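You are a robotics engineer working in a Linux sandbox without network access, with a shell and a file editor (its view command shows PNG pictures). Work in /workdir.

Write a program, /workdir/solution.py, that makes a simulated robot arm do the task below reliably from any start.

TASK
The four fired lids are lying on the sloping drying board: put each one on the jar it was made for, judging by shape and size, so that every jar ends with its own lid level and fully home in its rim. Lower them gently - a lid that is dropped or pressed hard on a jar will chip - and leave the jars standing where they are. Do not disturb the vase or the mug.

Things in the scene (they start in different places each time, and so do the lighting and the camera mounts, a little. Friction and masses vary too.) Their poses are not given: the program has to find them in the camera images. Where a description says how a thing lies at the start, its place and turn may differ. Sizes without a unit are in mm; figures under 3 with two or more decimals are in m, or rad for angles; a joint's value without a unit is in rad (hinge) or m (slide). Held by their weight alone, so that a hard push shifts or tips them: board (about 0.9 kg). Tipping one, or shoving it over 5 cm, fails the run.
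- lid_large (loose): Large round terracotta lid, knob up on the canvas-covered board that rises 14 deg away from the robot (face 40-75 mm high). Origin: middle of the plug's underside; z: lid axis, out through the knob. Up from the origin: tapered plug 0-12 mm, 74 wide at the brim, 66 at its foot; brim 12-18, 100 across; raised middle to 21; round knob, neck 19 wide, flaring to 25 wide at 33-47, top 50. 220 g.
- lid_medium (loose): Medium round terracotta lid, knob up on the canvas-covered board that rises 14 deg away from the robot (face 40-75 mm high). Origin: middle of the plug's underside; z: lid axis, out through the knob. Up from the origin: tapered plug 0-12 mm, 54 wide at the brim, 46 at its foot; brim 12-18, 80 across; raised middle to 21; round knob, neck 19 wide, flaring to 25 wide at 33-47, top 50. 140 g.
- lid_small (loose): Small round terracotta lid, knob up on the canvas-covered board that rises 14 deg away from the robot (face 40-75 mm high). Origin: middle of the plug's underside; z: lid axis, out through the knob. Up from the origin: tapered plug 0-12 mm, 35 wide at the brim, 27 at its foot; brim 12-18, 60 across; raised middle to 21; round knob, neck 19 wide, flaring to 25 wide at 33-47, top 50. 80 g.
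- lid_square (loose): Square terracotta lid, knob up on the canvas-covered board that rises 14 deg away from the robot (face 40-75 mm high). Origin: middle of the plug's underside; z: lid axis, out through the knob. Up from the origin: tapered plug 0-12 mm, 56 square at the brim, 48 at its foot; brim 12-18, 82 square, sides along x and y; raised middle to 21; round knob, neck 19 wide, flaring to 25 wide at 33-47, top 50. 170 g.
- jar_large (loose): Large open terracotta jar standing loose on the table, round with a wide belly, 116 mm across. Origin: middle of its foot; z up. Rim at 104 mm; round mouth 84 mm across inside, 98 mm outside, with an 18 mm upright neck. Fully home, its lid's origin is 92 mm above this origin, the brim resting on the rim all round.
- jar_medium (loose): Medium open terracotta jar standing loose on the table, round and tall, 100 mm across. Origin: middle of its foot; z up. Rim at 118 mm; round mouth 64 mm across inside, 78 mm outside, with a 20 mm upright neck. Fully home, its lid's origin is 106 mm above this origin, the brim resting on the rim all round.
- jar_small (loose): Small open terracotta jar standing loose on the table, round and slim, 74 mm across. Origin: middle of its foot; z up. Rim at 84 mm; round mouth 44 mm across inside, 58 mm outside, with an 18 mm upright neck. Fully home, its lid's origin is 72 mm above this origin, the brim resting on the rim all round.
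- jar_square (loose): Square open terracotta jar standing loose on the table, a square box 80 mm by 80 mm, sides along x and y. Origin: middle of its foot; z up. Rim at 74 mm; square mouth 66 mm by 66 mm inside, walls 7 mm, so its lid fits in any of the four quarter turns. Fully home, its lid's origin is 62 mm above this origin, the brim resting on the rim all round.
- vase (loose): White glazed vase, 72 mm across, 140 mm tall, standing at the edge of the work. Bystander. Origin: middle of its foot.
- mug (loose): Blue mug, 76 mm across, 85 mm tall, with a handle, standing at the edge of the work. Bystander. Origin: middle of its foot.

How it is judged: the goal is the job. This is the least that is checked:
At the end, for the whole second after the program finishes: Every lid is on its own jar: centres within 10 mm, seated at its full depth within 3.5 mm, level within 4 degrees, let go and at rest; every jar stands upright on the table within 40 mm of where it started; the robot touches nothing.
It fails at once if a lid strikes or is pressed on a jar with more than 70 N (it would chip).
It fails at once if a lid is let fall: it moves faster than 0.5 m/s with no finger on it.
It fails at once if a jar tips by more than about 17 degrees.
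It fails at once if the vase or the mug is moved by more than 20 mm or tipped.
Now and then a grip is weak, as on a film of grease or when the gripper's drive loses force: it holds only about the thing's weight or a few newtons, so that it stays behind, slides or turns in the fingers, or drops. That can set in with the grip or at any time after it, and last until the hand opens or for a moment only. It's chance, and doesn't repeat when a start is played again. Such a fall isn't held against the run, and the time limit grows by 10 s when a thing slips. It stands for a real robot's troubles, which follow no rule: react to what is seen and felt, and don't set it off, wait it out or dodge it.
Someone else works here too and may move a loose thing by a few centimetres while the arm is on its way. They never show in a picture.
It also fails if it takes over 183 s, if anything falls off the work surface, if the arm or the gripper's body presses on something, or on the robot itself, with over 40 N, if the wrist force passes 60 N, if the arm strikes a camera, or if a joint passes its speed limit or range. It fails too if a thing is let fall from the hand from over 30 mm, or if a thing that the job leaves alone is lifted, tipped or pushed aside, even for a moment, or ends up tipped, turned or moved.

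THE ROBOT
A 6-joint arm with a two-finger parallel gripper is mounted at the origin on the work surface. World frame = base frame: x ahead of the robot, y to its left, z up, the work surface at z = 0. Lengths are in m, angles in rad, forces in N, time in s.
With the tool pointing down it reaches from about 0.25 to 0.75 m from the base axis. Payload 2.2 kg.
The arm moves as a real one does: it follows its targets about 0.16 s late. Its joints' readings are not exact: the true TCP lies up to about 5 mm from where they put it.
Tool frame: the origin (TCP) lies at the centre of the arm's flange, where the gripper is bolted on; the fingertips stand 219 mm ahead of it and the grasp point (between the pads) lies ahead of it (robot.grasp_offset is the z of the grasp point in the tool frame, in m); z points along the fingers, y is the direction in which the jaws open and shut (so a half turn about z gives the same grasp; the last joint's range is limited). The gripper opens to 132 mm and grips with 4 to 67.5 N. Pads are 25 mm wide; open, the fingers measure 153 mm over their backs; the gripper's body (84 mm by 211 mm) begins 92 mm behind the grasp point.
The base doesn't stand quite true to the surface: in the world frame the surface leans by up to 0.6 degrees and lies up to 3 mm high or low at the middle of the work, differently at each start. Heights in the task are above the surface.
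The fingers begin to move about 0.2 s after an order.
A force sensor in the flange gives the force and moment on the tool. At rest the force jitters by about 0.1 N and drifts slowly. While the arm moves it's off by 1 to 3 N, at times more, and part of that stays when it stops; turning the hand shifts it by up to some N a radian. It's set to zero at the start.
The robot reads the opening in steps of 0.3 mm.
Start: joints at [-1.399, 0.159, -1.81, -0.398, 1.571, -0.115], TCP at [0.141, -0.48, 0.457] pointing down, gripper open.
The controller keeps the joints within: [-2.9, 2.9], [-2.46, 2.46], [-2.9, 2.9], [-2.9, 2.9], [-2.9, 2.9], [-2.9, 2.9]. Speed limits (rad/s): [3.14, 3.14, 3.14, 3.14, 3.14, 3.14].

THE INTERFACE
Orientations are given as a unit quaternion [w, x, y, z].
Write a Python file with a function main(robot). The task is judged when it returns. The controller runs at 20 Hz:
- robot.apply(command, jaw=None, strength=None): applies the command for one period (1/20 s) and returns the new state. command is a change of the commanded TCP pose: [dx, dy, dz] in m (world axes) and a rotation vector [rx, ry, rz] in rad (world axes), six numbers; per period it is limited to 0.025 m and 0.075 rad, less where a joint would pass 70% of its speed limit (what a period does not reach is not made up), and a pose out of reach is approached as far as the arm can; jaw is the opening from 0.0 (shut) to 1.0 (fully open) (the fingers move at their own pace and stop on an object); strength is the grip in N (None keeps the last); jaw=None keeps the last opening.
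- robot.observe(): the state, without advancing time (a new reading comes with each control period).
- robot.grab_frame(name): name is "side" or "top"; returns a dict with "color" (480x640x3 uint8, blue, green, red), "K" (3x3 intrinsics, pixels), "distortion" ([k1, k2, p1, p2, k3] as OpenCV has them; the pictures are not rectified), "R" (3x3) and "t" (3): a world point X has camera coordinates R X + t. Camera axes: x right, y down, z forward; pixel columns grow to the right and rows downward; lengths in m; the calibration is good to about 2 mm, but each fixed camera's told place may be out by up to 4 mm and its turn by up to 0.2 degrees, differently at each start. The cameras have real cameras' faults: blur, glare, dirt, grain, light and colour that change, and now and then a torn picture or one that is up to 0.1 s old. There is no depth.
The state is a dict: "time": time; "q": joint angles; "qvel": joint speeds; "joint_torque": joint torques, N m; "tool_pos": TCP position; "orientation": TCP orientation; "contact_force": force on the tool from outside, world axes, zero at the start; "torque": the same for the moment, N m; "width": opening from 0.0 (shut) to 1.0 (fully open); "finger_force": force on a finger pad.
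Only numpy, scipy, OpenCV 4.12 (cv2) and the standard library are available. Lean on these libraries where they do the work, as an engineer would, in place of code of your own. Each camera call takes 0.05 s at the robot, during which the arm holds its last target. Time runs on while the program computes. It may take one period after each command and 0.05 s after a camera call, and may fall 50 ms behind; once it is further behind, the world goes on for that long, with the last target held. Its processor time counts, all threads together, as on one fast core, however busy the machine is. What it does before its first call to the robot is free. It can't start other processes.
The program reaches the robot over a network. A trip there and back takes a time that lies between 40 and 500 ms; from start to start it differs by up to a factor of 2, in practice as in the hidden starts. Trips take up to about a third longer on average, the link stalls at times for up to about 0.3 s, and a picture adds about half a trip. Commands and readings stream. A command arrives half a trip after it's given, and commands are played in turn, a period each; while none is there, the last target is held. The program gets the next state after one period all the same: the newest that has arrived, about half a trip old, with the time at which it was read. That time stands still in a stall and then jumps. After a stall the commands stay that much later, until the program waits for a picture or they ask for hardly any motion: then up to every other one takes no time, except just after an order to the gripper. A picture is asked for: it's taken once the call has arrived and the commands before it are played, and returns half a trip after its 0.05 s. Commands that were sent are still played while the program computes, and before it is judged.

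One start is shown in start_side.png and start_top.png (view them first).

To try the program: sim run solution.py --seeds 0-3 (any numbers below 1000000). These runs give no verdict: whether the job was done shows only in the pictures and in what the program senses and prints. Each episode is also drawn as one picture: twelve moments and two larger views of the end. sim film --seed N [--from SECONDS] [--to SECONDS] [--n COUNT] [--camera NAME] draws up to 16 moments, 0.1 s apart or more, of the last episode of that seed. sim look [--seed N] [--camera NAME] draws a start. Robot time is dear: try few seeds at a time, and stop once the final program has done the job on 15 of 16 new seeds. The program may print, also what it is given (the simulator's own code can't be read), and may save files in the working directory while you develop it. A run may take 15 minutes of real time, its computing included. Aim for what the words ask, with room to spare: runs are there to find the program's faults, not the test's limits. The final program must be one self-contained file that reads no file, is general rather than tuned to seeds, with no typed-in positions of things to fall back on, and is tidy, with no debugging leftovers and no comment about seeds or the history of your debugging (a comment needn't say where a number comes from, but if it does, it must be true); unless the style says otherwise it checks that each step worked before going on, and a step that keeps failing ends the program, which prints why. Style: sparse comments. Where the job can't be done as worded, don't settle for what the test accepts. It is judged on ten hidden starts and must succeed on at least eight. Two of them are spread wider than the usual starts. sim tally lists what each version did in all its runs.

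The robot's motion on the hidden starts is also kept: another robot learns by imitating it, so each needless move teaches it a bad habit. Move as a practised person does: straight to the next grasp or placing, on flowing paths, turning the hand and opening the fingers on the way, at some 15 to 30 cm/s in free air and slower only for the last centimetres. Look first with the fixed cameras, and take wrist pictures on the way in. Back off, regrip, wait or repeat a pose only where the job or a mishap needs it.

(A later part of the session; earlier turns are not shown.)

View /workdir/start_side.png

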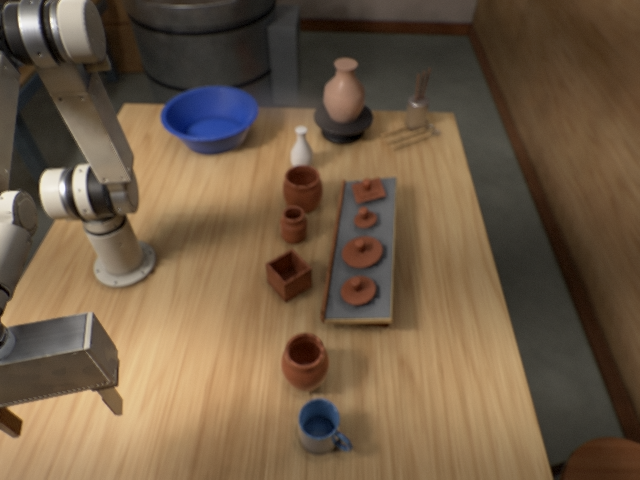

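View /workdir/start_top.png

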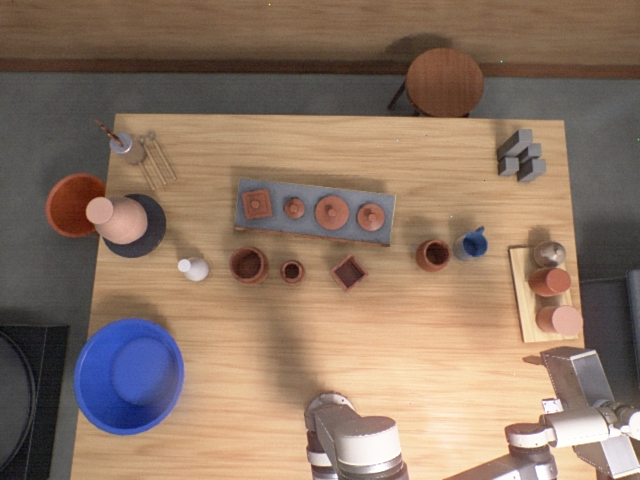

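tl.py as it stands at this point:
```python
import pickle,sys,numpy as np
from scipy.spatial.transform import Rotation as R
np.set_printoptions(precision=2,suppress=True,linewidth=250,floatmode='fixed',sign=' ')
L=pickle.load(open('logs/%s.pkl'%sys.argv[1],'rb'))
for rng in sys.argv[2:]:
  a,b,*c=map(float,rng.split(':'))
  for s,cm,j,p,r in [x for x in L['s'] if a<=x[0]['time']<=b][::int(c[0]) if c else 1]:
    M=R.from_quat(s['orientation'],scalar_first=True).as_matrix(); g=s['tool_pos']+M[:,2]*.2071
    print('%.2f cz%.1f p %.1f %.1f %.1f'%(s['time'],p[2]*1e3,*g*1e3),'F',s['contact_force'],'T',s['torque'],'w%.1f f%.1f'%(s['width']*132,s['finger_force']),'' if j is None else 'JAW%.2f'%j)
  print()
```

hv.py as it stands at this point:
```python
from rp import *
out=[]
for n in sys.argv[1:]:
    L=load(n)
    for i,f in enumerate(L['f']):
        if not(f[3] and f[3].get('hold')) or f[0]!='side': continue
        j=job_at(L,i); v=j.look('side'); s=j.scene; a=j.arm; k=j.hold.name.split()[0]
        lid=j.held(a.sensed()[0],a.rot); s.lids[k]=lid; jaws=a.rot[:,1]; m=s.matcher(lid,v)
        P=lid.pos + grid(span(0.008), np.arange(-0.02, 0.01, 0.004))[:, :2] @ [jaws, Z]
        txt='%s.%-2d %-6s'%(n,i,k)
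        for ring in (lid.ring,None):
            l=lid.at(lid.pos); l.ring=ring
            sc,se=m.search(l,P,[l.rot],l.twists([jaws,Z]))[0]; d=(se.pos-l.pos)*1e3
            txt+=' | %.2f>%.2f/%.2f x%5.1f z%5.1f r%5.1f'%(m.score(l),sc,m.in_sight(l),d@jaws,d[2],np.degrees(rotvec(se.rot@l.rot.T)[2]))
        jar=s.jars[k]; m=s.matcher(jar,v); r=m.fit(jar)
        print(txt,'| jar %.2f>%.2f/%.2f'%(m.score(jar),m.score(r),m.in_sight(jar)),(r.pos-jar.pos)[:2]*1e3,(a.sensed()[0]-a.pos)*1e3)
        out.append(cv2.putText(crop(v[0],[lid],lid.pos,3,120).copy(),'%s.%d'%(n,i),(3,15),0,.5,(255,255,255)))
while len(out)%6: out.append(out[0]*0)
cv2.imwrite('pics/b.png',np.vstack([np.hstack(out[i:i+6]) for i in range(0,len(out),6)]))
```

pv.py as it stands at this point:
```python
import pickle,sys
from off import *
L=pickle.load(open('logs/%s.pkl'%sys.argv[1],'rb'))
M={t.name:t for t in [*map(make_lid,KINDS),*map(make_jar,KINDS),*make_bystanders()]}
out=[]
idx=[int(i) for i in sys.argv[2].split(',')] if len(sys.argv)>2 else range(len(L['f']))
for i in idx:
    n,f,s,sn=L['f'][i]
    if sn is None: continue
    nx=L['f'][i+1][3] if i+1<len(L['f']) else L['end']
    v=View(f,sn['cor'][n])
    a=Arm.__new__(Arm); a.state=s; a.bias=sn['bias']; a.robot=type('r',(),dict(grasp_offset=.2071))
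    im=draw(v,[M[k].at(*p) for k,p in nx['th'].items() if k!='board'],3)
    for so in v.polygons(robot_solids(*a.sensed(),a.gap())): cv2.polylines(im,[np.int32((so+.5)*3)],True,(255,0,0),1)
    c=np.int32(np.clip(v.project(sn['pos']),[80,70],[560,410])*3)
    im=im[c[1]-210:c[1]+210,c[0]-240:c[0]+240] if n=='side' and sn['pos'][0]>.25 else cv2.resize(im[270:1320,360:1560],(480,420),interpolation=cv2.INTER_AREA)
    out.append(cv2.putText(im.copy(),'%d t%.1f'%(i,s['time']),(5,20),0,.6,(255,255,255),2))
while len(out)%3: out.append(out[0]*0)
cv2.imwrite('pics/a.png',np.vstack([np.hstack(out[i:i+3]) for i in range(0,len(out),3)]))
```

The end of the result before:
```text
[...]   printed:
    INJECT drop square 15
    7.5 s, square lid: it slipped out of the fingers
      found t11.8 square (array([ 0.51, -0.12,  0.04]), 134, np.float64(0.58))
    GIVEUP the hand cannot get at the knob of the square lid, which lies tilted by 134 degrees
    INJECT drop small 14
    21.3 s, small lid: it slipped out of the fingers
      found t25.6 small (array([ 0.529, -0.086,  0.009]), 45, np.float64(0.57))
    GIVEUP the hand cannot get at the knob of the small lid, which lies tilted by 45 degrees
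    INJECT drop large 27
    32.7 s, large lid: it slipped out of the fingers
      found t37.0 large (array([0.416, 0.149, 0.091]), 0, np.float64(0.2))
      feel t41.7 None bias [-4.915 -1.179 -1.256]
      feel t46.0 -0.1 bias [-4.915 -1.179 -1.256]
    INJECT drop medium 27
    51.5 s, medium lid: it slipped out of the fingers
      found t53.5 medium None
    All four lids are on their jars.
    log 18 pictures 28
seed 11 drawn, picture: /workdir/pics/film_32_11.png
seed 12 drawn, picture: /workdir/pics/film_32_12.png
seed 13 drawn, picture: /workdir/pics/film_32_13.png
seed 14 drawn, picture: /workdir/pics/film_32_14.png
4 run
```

```bash
cd /workdir; python3 tl.py 14 11.9:12.8 14.9:15.7 17.8:18.6; python3 tl.py 15 44.5:45.4 47.7:48.6 51:51.8; python3 hv.py 14; cp pics/b.png pics/c.png;  python3 hv.py 15 | grep small
```

View /workdir/pics/c.png

View /workdir/pics/b.png

```text
11.92 cz110.4 p 518.0 1.8 117.8 F [-1.10 -1.88 -1.79] T [ 0.03 -0.00 -0.01] w24.0 f16.0 
11.97 cz109.8 p 518.1 1.8 117.1 F [-0.54 -1.82 -1.44] T [ 0.03 -0.03 -0.01] w24.0 f16.0 
12.03 cz109.8 p 517.6 1.8 115.9 F [-0.50 -1.75 -1.43] T [ 0.03 -0.01 -0.02] w24.0 f16.0 
12.06 cz109.1 p 517.3 1.9 115.1 F [-2.90 -1.91  2.16] T [-0.12  0.32 -0.03] w24.0 f16.0 
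12.11 cz108.3 p 517.7 1.8 114.9 F [-4.10 -1.11  7.81] T [-0.01  0.63 -0.01] w24.0 f16.0 
12.12 cz107.5 p 517.8 1.8 114.9 F [-3.92 -0.86  7.80] T [-0.00  0.64 -0.02] w24.0 f16.0 
12.12 cz109.5 p 517.8 1.8 114.9 F [-3.92 -0.86  7.80] T [-0.00  0.64 -0.02] w24.0 f16.0 
12.24 cz111.5 p 519.0 1.7 114.8 F [-3.85 -0.58 11.66] T [ 0.06  0.57 -0.02] w24.3 f16.0 
12.32 cz113.5 p 519.7 1.6 114.7 F [-3.85 -0.22 13.81] T [ 0.08  0.51 -0.01] w24.3 f16.0 
12.37 cz115.5 p 520.1 1.6 114.6 F [-3.54 -0.37 15.25] T [ 0.10  0.44 -0.01] w24.3 f16.0 
12.41 cz117.5 p 520.4 1.6 114.5 F [-3.97 -0.17 15.30] T [ 0.11  0.41 -0.01] w24.3 f16.0 
12.47 cz119.5 p 520.5 1.6 114.4 F [-3.89 -0.34 14.98] T [ 0.09  0.37 -0.02] w24.3 f16.0 
12.50 cz121.5 p 520.5 1.6 114.4 F [-3.64 -0.51 15.07] T [ 0.11  0.39 -0.02] w24.3 f16.0 
12.57 cz123.5 p 520.4 1.6 114.3 F [-2.95 -0.44 16.17] T [ 0.09  0.32 -0.02] w24.3 f16.0 
12.62 cz125.5 p 519.4 1.7 113.9 F [-3.49 -0.22 15.12] T [ 0.00  0.37 -0.02] w24.3 f16.0 
12.67 cz125.8 p 518.3 1.8 114.0 F [-3.62 -1.10 13.90] T [-0.04  0.50 -0.03] w24.3 f16.0 
12.72 cz126.7 p 516.7 1.9 114.3 F [-3.43 -1.84  9.16] T [-0.16  0.63 -0.03] w24.3 f16.0 
12.76 cz128.8 p 515.5 2.1 114.5 F [-0.19 -1.50  0.19] T [ 0.01 -0.24 -0.01] w24.3 f16.0 
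12.80 cz131.9 p 514.2 2.2 114.7 F [-1.19 -1.30 -2.15] T [ 0.01 -0.03 -0.01] w24.3 f16.0 

14.91 cz110.4 p 505.9 9.1 116.1 F [-0.46 -1.16 -1.22] T [ 0.03 -0.02 -0.01] w24.3 f16.0 
14.96 cz109.6 p 506.0 9.1 115.3 F [-0.89 -1.82 -0.21] T [-0.12  0.07  0.01] w24.3 f16.0 
14.99 cz108.8 p 506.2 9.1 115.0 F [-1.74 -2.45  2.98] T [-0.23  0.37  0.03] w24.3 f16.0 
15.05 cz108.0 p 506.7 9.0 114.7 F [-2.83 -2.99  6.37] T [-0.34  0.70  0.07] w24.3 f16.0 
15.09 cz107.2 p 507.0 8.9 114.4 F [-2.52 -3.33  6.70] T [-0.45  0.65  0.06] w24.0 f16.0 
15.16 cz109.2 p 507.5 8.9 113.8 F [-2.26 -4.15  8.68] T [-0.55  0.63  0.06] w24.0 f16.0 
15.22 cz111.2 p 507.9 8.8 113.3 F [-2.21 -4.42  9.42] T [-0.61  0.55  0.04] w24.0 f16.0 
15.25 cz113.2 p 508.0 8.8 112.9 F [-1.86 -4.62  8.74] T [-0.65  0.45  0.02] w24.0 f16.0 
15.32 cz115.2 p 508.2 8.8 112.0 F [-1.33 -4.64  8.02] T [-0.61  0.29  0.01] w24.3 f16.0 
15.35 cz117.2 p 508.2 8.8 111.6 F [-0.68 -3.97  7.11] T [-0.54  0.08 -0.01] w24.3 f16.0 
15.41 cz119.2 p 508.2 8.8 111.6 F [-0.61 -4.72  8.06] T [-0.67  0.12  0.00] w24.3 f16.0 
15.47 cz121.2 p 508.1 8.8 111.6 F [ 0.06 -4.95  8.24] T [-0.67 -0.06 -0.00] w24.3 f16.0 
15.52 cz123.2 p 507.5 8.9 111.5 F [ 2.86 -3.41  6.52] T [-0.42 -0.80 -0.04] w24.0 f16.0 
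15.56 cz125.2 p 506.6 8.9 111.7 F [ 2.42 -4.84  6.31] T [-0.72 -0.64 -0.03] w24.0 f16.0 
15.62 cz125.4 p 504.8 9.3 112.1 F [ 0.43 -0.62  0.00] T [ 0.07 -0.22 -0.03] w24.0 f16.0 
15.65 cz126.4 p 503.5 9.4 112.3 F [-0.54 -1.74 -1.38] T [-0.03 -0.05 -0.02] w24.0 f16.0 
15.69 cz128.5 p 502.4 9.5 113.2 F [-1.05 -1.44 -2.58] T [ 0.02  0.05 -0.02] w24.0 f16.0 

17.82 cz110.4 p 518.1 5.9 118.7 F [-0.95 -0.96 -1.14] T [ 0.03 -0.02 -0.00] w24.0 f16.0 
17.88 cz109.8 p 518.1 5.9 117.8 F [-0.73 -1.14 -1.11] T [ 0.02 -0.03 -0.00] w24.0 f16.0 
17.93 cz109.8 p 517.6 5.9 116.8 F [-1.08 -1.32 -1.28] T [ 0.02 -0.01 -0.00] w24.0 f16.0 
17.98 cz109.8 p 517.7 6.1 116.2 F [-2.88  1.68  7.05] T [ 0.58  0.43 -0.01] w24.0 f16.0 
18.03 cz109.0 p 518.1 6.4 115.8 F [-3.75  2.21  9.86] T [ 0.69  0.53  0.00] w24.0 f16.0 
18.07 cz108.2 p 518.5 6.5 115.7 F [-3.46  2.19 11.21] T [ 0.73  0.50 -0.00] w24.0 f16.0 JAW0.45
18.12 cz115.1 p 518.8 6.6 115.5 F [-3.80  2.32 11.56] T [ 0.76  0.47  0.02] w24.0 f16.0 
18.18 cz115.1 p 519.2 6.7 115.1 F [-3.36  3.22 12.69] T [ 0.83  0.43  0.01] w24.3 f16.0 
18.23 cz115.1 p 519.5 6.8 114.9 F [-4.89  3.21 15.78] T [ 0.86  0.70 -0.00] w24.3 f16.0 
18.26 cz115.1 p 519.8 6.8 114.9 F [-5.23  2.66 17.76] T [ 0.79  0.85 -0.01] w24.3 f16.0 
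18.33 cz115.1 p 519.9 6.8 114.9 F [-5.15  2.59 17.46] T [ 0.75  0.87 -0.01] w24.3 f16.0 
18.38 cz115.1 p 519.5 6.8 114.7 F [-5.09  3.30 18.39] T [ 0.86  0.81 -0.04] w24.3 f16.0 
18.43 cz115.1 p 518.7 6.9 114.6 F [-4.36  2.90 15.35] T [ 0.94  0.58 -0.02] w24.3 f16.0 
18.48 cz115.1 p 516.8 7.0 113.3 F [-0.78 -0.20 -0.94] T [ 0.11  0.05  0.00] w30.3 f0.0 
18.52 cz115.1 p 515.9 7.0 112.7 F [-0.84 -1.17 -0.68] T [ 0.04  0.03 -0.01] w41.6 f0.0 
18.57 cz115.1 p 515.4 7.0 112.5 F [-0.55 -1.22 -0.58] T [ 0.00  0.02 -0.01] w53.1 f0.0 

44.53 cz119.6 p 427.5 -204.4 126.9 F [-1.12  1.70 -0.68] T [ 0.01 -0.00  0.03] w24.3 f16.0 
44.58 cz119.6 p 427.5 -204.4 126.1 F [-0.74  1.54 -0.75] T [ 0.01 -0.01  0.04] w24.3 f16.0 
44.64 cz118.9 p 427.6 -204.4 125.2 F [-1.61  2.84  2.64] T [ 0.28  0.18  0.03] w24.3 f16.0 
44.68 cz118.1 p 428.0 -204.7 125.0 F [-2.77  3.28  8.07] T [ 0.39  0.59  0.01] w24.3 f16.0 
44.73 cz117.3 p 428.6 -205.0 125.0 F [-4.29  3.88 11.95] T [ 0.46  0.96  0.00] w24.3 f16.0 
44.78 cz119.3 p 429.0 -205.4 124.8 F [-4.55  3.68 13.71] T [ 0.47  1.05  0.00] w24.3 f16.0 
44.83 cz121.3 p 429.4 -205.5 124.6 F [-4.73  4.60 14.80] T [ 0.56  1.01  0.01] w24.3 f16.0 
44.88 cz123.3 p 429.6 -205.7 124.2 F [-4.42  4.23 14.60] T [ 0.61  0.85  0.01] w24.3 f16.0 
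44.91 cz125.3 p 429.7 -205.7 124.0 F [-3.66  4.30 14.04] T [ 0.57  0.71  0.02] w24.3 f16.0 
44.96 cz127.3 p 429.8 -205.8 123.5 F [-3.60  3.95 13.55] T [ 0.59  0.63  0.02] w24.3 f16.0 
45.02 cz129.3 p 429.8 -205.8 122.8 F [-2.85  3.40 12.06] T [ 0.47  0.39  0.03] w24.3 f16.0 
45.08 cz131.3 p 429.4 -205.5 121.7 F [-2.57  3.09  9.37] T [ 0.32  0.30  0.02] w24.3 f16.0 
45.12 cz133.3 p 429.4 -205.5 121.6 F [-1.65  3.28  9.48] T [ 0.41  0.19  0.02] w24.3 f16.0 
45.13 cz135.3 p 429.4 -205.5 121.6 F [-1.56  3.14  9.44] T [ 0.37  0.19  0.02] w24.3 f16.0 
45.18 cz135.5 p 429.4 -205.5 121.6 F [-1.60  2.91 10.11] T [ 0.36  0.16  0.02] w24.3 f16.0 
45.27 cz136.5 p 428.0 -204.6 121.4 F [-0.43  2.56  8.70] T [ 0.32 -0.19  0.04] w24.3 f16.0 
45.32 cz138.6 p 426.9 -203.9 121.7 F [-0.03  2.63  4.57] T [ 0.20 -0.28  0.04] w24.3 f16.0 
45.38 cz141.7 p 425.8 -203.2 122.6 F [-0.62  2.30  0.09] T [ 0.22 -0.17  0.04] w24.3 f16.0 

47.75 cz119.0 p 433.5 -203.6 124.5 F [-1.54  1.57 -0.44] T [ 0.03 -0.01  0.03] w24.3 f16.0 
47.80 cz118.2 p 433.5 -203.6 123.7 F [-1.91  2.18  2.01] T [ 0.14  0.12  0.04] w24.3 f16.0 
47.85 cz117.4 p 433.9 -203.8 123.4 F [-2.20  2.74  5.78] T [ 0.30  0.31  0.03] w24.3 f16.0 
47.89 cz116.6 p 434.4 -204.1 123.3 F [-2.74  3.45  7.90] T [ 0.30  0.32  0.03] w24.3 f16.0 
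47.94 cz115.8 p 434.8 -204.4 123.1 F [-2.70  3.42  9.66] T [ 0.32  0.34  0.04] w24.3 f16.0 
47.98 cz117.8 p 435.1 -204.5 123.0 F [-2.94  3.47 11.06] T [ 0.31  0.36  0.04] w24.3 f16.0 
48.02 cz119.8 p 435.4 -204.7 122.9 F [-3.09  3.01 11.82] T [ 0.31  0.43  0.04] w24.3 f16.0 
48.10 cz121.8 p 435.7 -204.9 122.6 F [-3.44  3.41 12.50] T [ 0.36  0.46  0.04] w24.3 f16.0 
48.14 cz123.8 p 435.7 -204.9 122.2 F [-2.72  3.73 12.15] T [ 0.38  0.38  0.04] w24.3 f16.0 
48.19 cz125.8 p 435.7 -204.9 121.5 F [-2.75  3.66 11.50] T [ 0.38  0.32  0.04] w24.3 f16.0 
48.24 cz127.8 p 435.6 -204.9 120.9 F [-2.07  3.61 10.63] T [ 0.34  0.24  0.04] w24.3 f16.0 
48.27 cz129.8 p 435.6 -204.8 120.5 F [-2.08  3.32 10.40] T [ 0.30  0.18  0.04] w24.3 f16.0 
48.33 cz131.8 p 435.6 -204.8 120.3 F [-2.18  3.48 11.55] T [ 0.37  0.20  0.04] w24.3 f16.0 
48.40 cz133.8 p 435.6 -204.8 120.3 F [-1.76  3.45 11.93] T [ 0.37  0.14  0.04] w24.3 f16.0 
48.43 cz134.0 p 435.3 -204.6 120.2 F [-1.38  3.69 13.53] T [ 0.40  0.02  0.05] w24.3 f16.0 
48.50 cz135.1 p 433.9 -203.6 120.3 F [ 0.07  3.61  9.84] T [ 0.36 -0.28  0.05] w24.3 f16.0 
48.55 cz137.4 p 432.8 -202.9 120.8 F [-0.08  3.34  5.15] T [ 0.37 -0.25  0.05] w24.3 f16.0 
48.59 cz140.9 p 431.8 -202.3 121.2 F [-0.51  2.29  0.97] T [ 0.28 -0.11  0.04] w24.3 f16.0 

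51.01 cz118.0 p 428.2 -198.8 123.8 F [-1.28  1.41 -0.68] T [ 0.01  0.01  0.03] w24.3 f16.0 
51.06 cz117.2 p 428.2 -198.8 123.0 F [-1.15  1.41 -0.80] T [ 0.02  0.00  0.03] w24.3 f16.0 
51.11 cz116.4 p 428.2 -198.8 122.2 F [-1.55  1.79  0.76] T [ 0.07  0.05  0.03] w24.3 f16.0 
51.17 cz115.6 p 428.5 -198.9 121.8 F [-1.44  2.48  3.34] T [ 0.30  0.13  0.02] w24.3 f16.0 
51.22 cz114.8 p 428.7 -199.1 121.6 F [-1.46  2.82  4.43] T [ 0.39  0.16  0.01] w24.3 f16.0 
51.24 cz114.0 p 428.8 -199.1 121.5 F [-1.35  3.02  5.27] T [ 0.44  0.17  0.01] w24.3 f16.0 
51.29 cz113.6 p 429.0 -199.2 121.4 F [-1.34  3.62  7.08] T [ 0.52  0.19  0.00] w24.3 f16.0 JAW0.45
51.37 cz120.8 p 429.4 -199.4 121.1 F [-2.09  4.36  9.80] T [ 0.66  0.29 -0.01] w24.3 f16.0 
51.39 cz120.8 p 429.6 -199.5 121.0 F [-1.98  5.02 10.90] T [ 0.72  0.39 -0.02] w24.3 f16.0 
51.44 cz120.8 p 430.0 -199.8 120.7 F [-2.09  4.72 12.24] T [ 0.72  0.33 -0.01] w24.3 f16.0 
51.51 cz120.8 p 430.4 -200.1 120.2 F [-2.48  5.04 14.53] T [ 0.79  0.49 -0.01] w24.3 f16.0 
51.55 cz120.8 p 430.6 -200.2 119.9 F [-2.46  5.11 15.47] T [ 0.74  0.50 -0.01] w24.3 f16.4 
51.60 cz120.8 p 430.9 -200.3 119.3 F [-0.42  4.12 11.33] T [ 0.49 -0.24  0.03] w24.3 f16.5 
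51.67 cz120.8 p 431.0 -200.4 119.0 F [-0.07  4.14 11.28] T [ 0.43 -0.32  0.03] w24.3 f16.7 
51.70 cz120.8 p 430.9 -200.3 118.9 F [  0.73   4.16  12.73] T [ 0.40 -0.46  0.03] w24.3 f16.9 
51.75 cz120.8 p 430.2 -199.8 118.8 F [  1.97   3.62  12.13] T [ 0.35 -0.72  0.04] w24.3 f16.9 

14.5  square | 0.38>0.40/0.80 x -1.2 z  1.9 r -1.0 | 0.55>0.59/0.34 x -1.5 z -0.5 r -0.2 | jar -0.00>0.05/0.39 [-1.07 11.6 ] [ 0.8  -0.73  2.61]
14.6  square | 0.47>0.49/0.79 x  0.7 z  0.7 r -0.3 | 0.64>0.65/0.36 x  0.4 z -0.1 r  0.9 | jar 0.44>0.44/0.35 [-0.02 -0.28] [-0.18 -0.06  0.43]
14.7  square | 0.42>0.39/0.81 x -2.3 z  3.9 r  0.2 | 0.57>0.68/0.38 x -2.1 z  2.4 r  0.9 | jar 0.48>0.48/0.34 [ 0.14 -0.22] [0.44 0.26 1.2 ]
14.8  square | 0.39>0.35/0.74 x  0.9 z  6.5 r  2.8 | 0.54>0.68/0.31 x  0.8 z  6.8 r  3.4 | jar 0.38>0.43/0.35 [-1.49  2.93] [-0.29 -0.04  0.64]
14.14 square | 0.17>0.29/0.79 x  7.4 z  5.6 r -0.6 | 0.14>0.45/0.36 x  5.9 z  7.5 r -5.5 | jar 0.03>0.05/0.35 [-5.29  5.34] [-0.94 -0.4  -0.77]
14.16 square | 0.18>0.29/0.76 x  8.9 z  8.6 r -0.7 | 0.13>0.46/0.36 x  5.7 z  7.7 r -6.5 | jar 0.05>0.09/0.35 [-4.55  0.44] [ 0.04 -0.44  0.81]
14.17 square | 0.15>0.23/0.79 x  9.8 z 10.4 r  0.3 | 0.13>0.45/0.36 x  6.6 z 10.6 r -7.3 | jar 0.02>0.06/0.34 [-4.01  1.03] [0.77 0.42 1.29]
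14.19 square | 0.14>0.22/0.76 x  0.5 z  3.8 r  1.0 | 0.12>0.46/0.36 x  6.8 z 10.1 r -8.1 | jar 0.06>0.11/0.35 [-4.18  4.57] [-0.02 -0.47  0.68]
14.20 square | 0.11>0.23/0.76 x  7.9 z  9.7 r -0.4 | 0.10>0.46/0.36 x  7.7 z 11.5 r -7.7 | jar 0.06>0.06/0.35 [-3.96  8.34] [-0.11 -0.16  0.69]
14.22 square | 0.12>0.18/0.76 x  0.2 z  3.2 r  2.1 | 0.09>0.46/0.36 x  8.1 z 10.5 r -8.0 | jar 0.04>0.10/0.35 [-4.42  6.85] [ 0.06 -0.38  0.76]
15.20 small  | 0.52>0.52/0.55 x -0.9 z  1.6 r  0.0 | 0.41>0.41/0.17 x -1.7 z  2.5 r  0.0 | jar 0.02>0.02/0.58 [-0.92  0.37] [ 0.61 -0.24  1.93]
15.21 small  | 0.41>0.44/0.59 x -0.5 z -2.2 r  0.0 | 0.33>0.42/0.19 x -0.5 z -0.9 r  0.0 | jar 0.80>0.81/0.58 [-0.29 -0.13] [ 0.04 -0.51  0.64]
15.22 small  | 0.26>0.50/0.56 x  2.5 z -3.9 r  0.0 | 0.18>0.43/0.15 x  2.5 z -2.9 r  0.0 | jar 0.79>0.78/0.60 [ 0.15 -0.55] [-0.34 -0.66  0.68]
15.23 small  | 0.31>0.37/0.56 x  0.4 z -4.8 r  0.0 | 0.23>0.32/0.15 x  0.4 z -5.5 r  0.0 | jar 0.79>0.79/0.60 [ 0.94 -1.58] [-0.34 -0.69  0.66]
```

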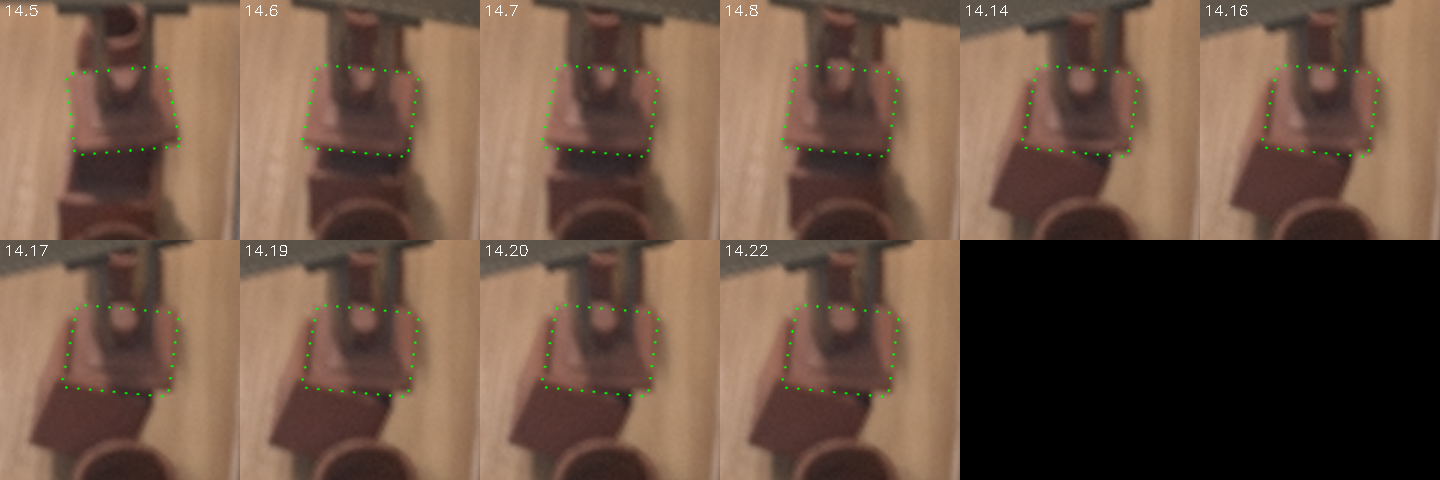

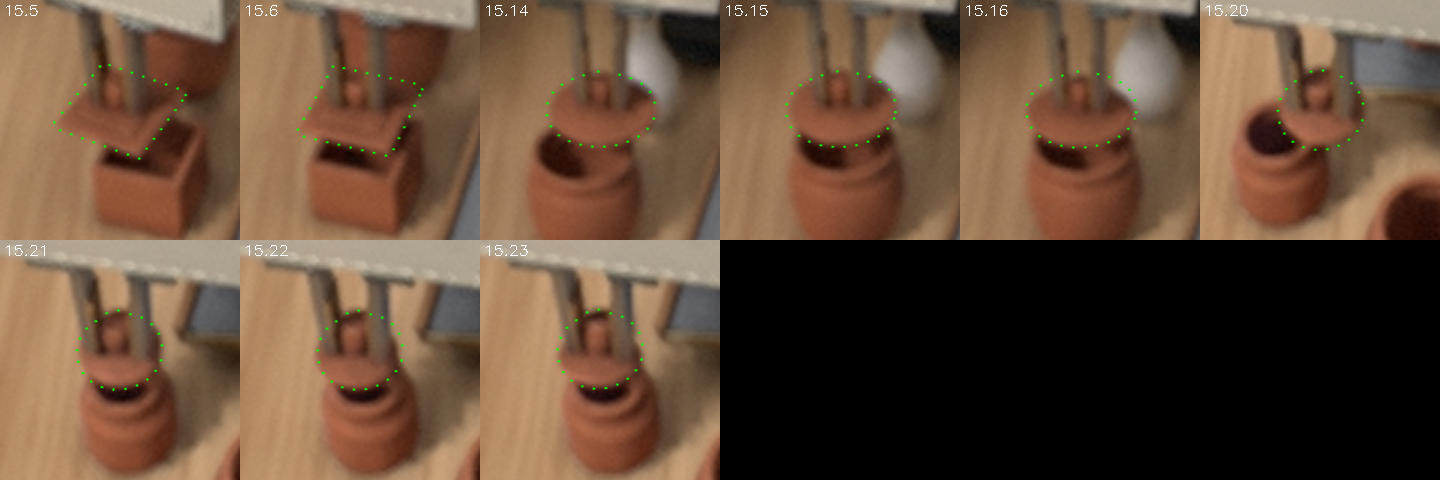

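```bash
cd /workdir; python3 pv.py 14 8,9,10,11,12,13,14,15,16; python3 tl.py 14 18.5:20.6:3 27.5:31:3
```

View /workdir/pics/a.png

```text
18.52 cz115.1 p 515.9 7.0 112.7 F [-0.84 -1.17 -0.68] T [ 0.04  0.03 -0.01] w41.6 f0.0 
18.68 cz115.1 p 515.0 7.0 113.2 F [-0.42 -1.39 -0.49] T [-0.01 -0.00 -0.02] w59.1 f0.0 
18.83 cz115.1 p 514.9 7.1 114.6 F [-0.63 -1.17  0.04] T [ 0.01 -0.01 -0.01] w60.1 f0.0 
18.97 cz115.1 p 514.9 7.1 115.2 F [-0.74 -1.05 -0.24] T [ 0.02 -0.01 -0.01] w60.1 f0.0 
19.12 cz115.1 p 514.8 7.1 115.4 F [-0.60 -1.25 -0.32] T [ 0.02 -0.00 -0.01] w60.1 f0.0 
19.26 cz119.2 p 514.8 7.1 115.5 F [-0.30 -1.17 -0.41] T [ 0.02  0.00 -0.01] w60.1 f0.0 
19.43 cz136.6 p 514.6 7.0 115.6 F [-0.53 -1.03 -0.85] T [ 0.03  0.01 -0.01] w60.1 f0.0 
19.58 cz151.7 p 514.6 7.0 121.1 F [-0.77 -1.74 -1.51] T [ 0.02 -0.00 -0.01] w60.1 f0.0 

27.51 cz112.4 p 501.2 -3.4 118.2 F [-0.30  0.03  0.68] T [-0.27  0.31  0.00] w60.1 f0.0 
27.65 cz110.1 p 501.8 -2.9 116.1 F [-0.27 -0.05  0.59] T [-0.27  0.31  0.01] w60.1 f0.0 
27.81 cz108.1 p 502.4 -2.3 114.0 F [-0.08 -0.17  0.29] T [-0.26  0.31 -0.00] w60.1 f0.0 
27.96 cz105.9 p 503.0 -1.7 111.7 F [-1.02 -0.42  0.30] T [-0.26  0.32  0.01] w60.1 f0.0 
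28.11 cz105.7 p 503.4 -1.1 109.4 F [-1.15 -0.40  0.52] T [-0.26  0.30  0.02] w60.1 f0.0 
28.26 cz105.7 p 503.9 -0.5 107.3 F [-0.47 -0.60  0.45] T [-0.29  0.36  0.00] w60.1 f0.1 
28.41 cz105.7 p 504.1 -0.2 106.2 F [-0.45 -0.31  1.07] T [-0.29  0.37  0.01] w60.1 f0.1 
28.56 cz105.7 p 504.2 -0.2 106.2 F [-0.69 -0.14  0.95] T [-0.27  0.36  0.01] w60.1 f0.1 
29.16 cz107.2 p 504.7 -0.4 106.9 F [-3.88  0.30  5.17] T [ 0.13  0.78  0.19] w24.0 f16.5 
29.27 cz119.1 p 504.7 -0.3 106.9 F [-3.50  0.10  6.21] T [ 0.16  0.66  0.17] w24.0 f16.5 
29.45 cz126.8 p 502.5 0.3 105.8 F [ 1.30 -0.22 -5.29] T [-0.64  0.04 -0.06] w24.3 f18.0 
29.60 cz130.6 p 499.8 -0.0 112.6 F [-0.47 -0.17 -6.20] T [-0.29  0.71  0.06] w24.3 f16.4 
29.75 cz133.8 p 500.0 -1.4 119.5 F [-1.09 -0.63 -6.15] T [-0.66  0.45 -0.02] w24.0 f16.2 
29.88 cz136.5 p 500.4 -1.2 123.8 F [-0.35  0.31 -7.17] T [-0.15  0.34  0.01] w24.3 f16.4 
30.06 cz137.8 p 501.0 -0.8 128.8 F [ 0.18  0.93 -6.76] T [-0.05 -0.03  0.01] w24.3 f16.0 
30.19 cz137.8 p 500.8 -0.5 131.5 F [ 0.37  0.55 -6.70] T [ 0.11 -0.11 -0.01] w24.3 f16.0
```

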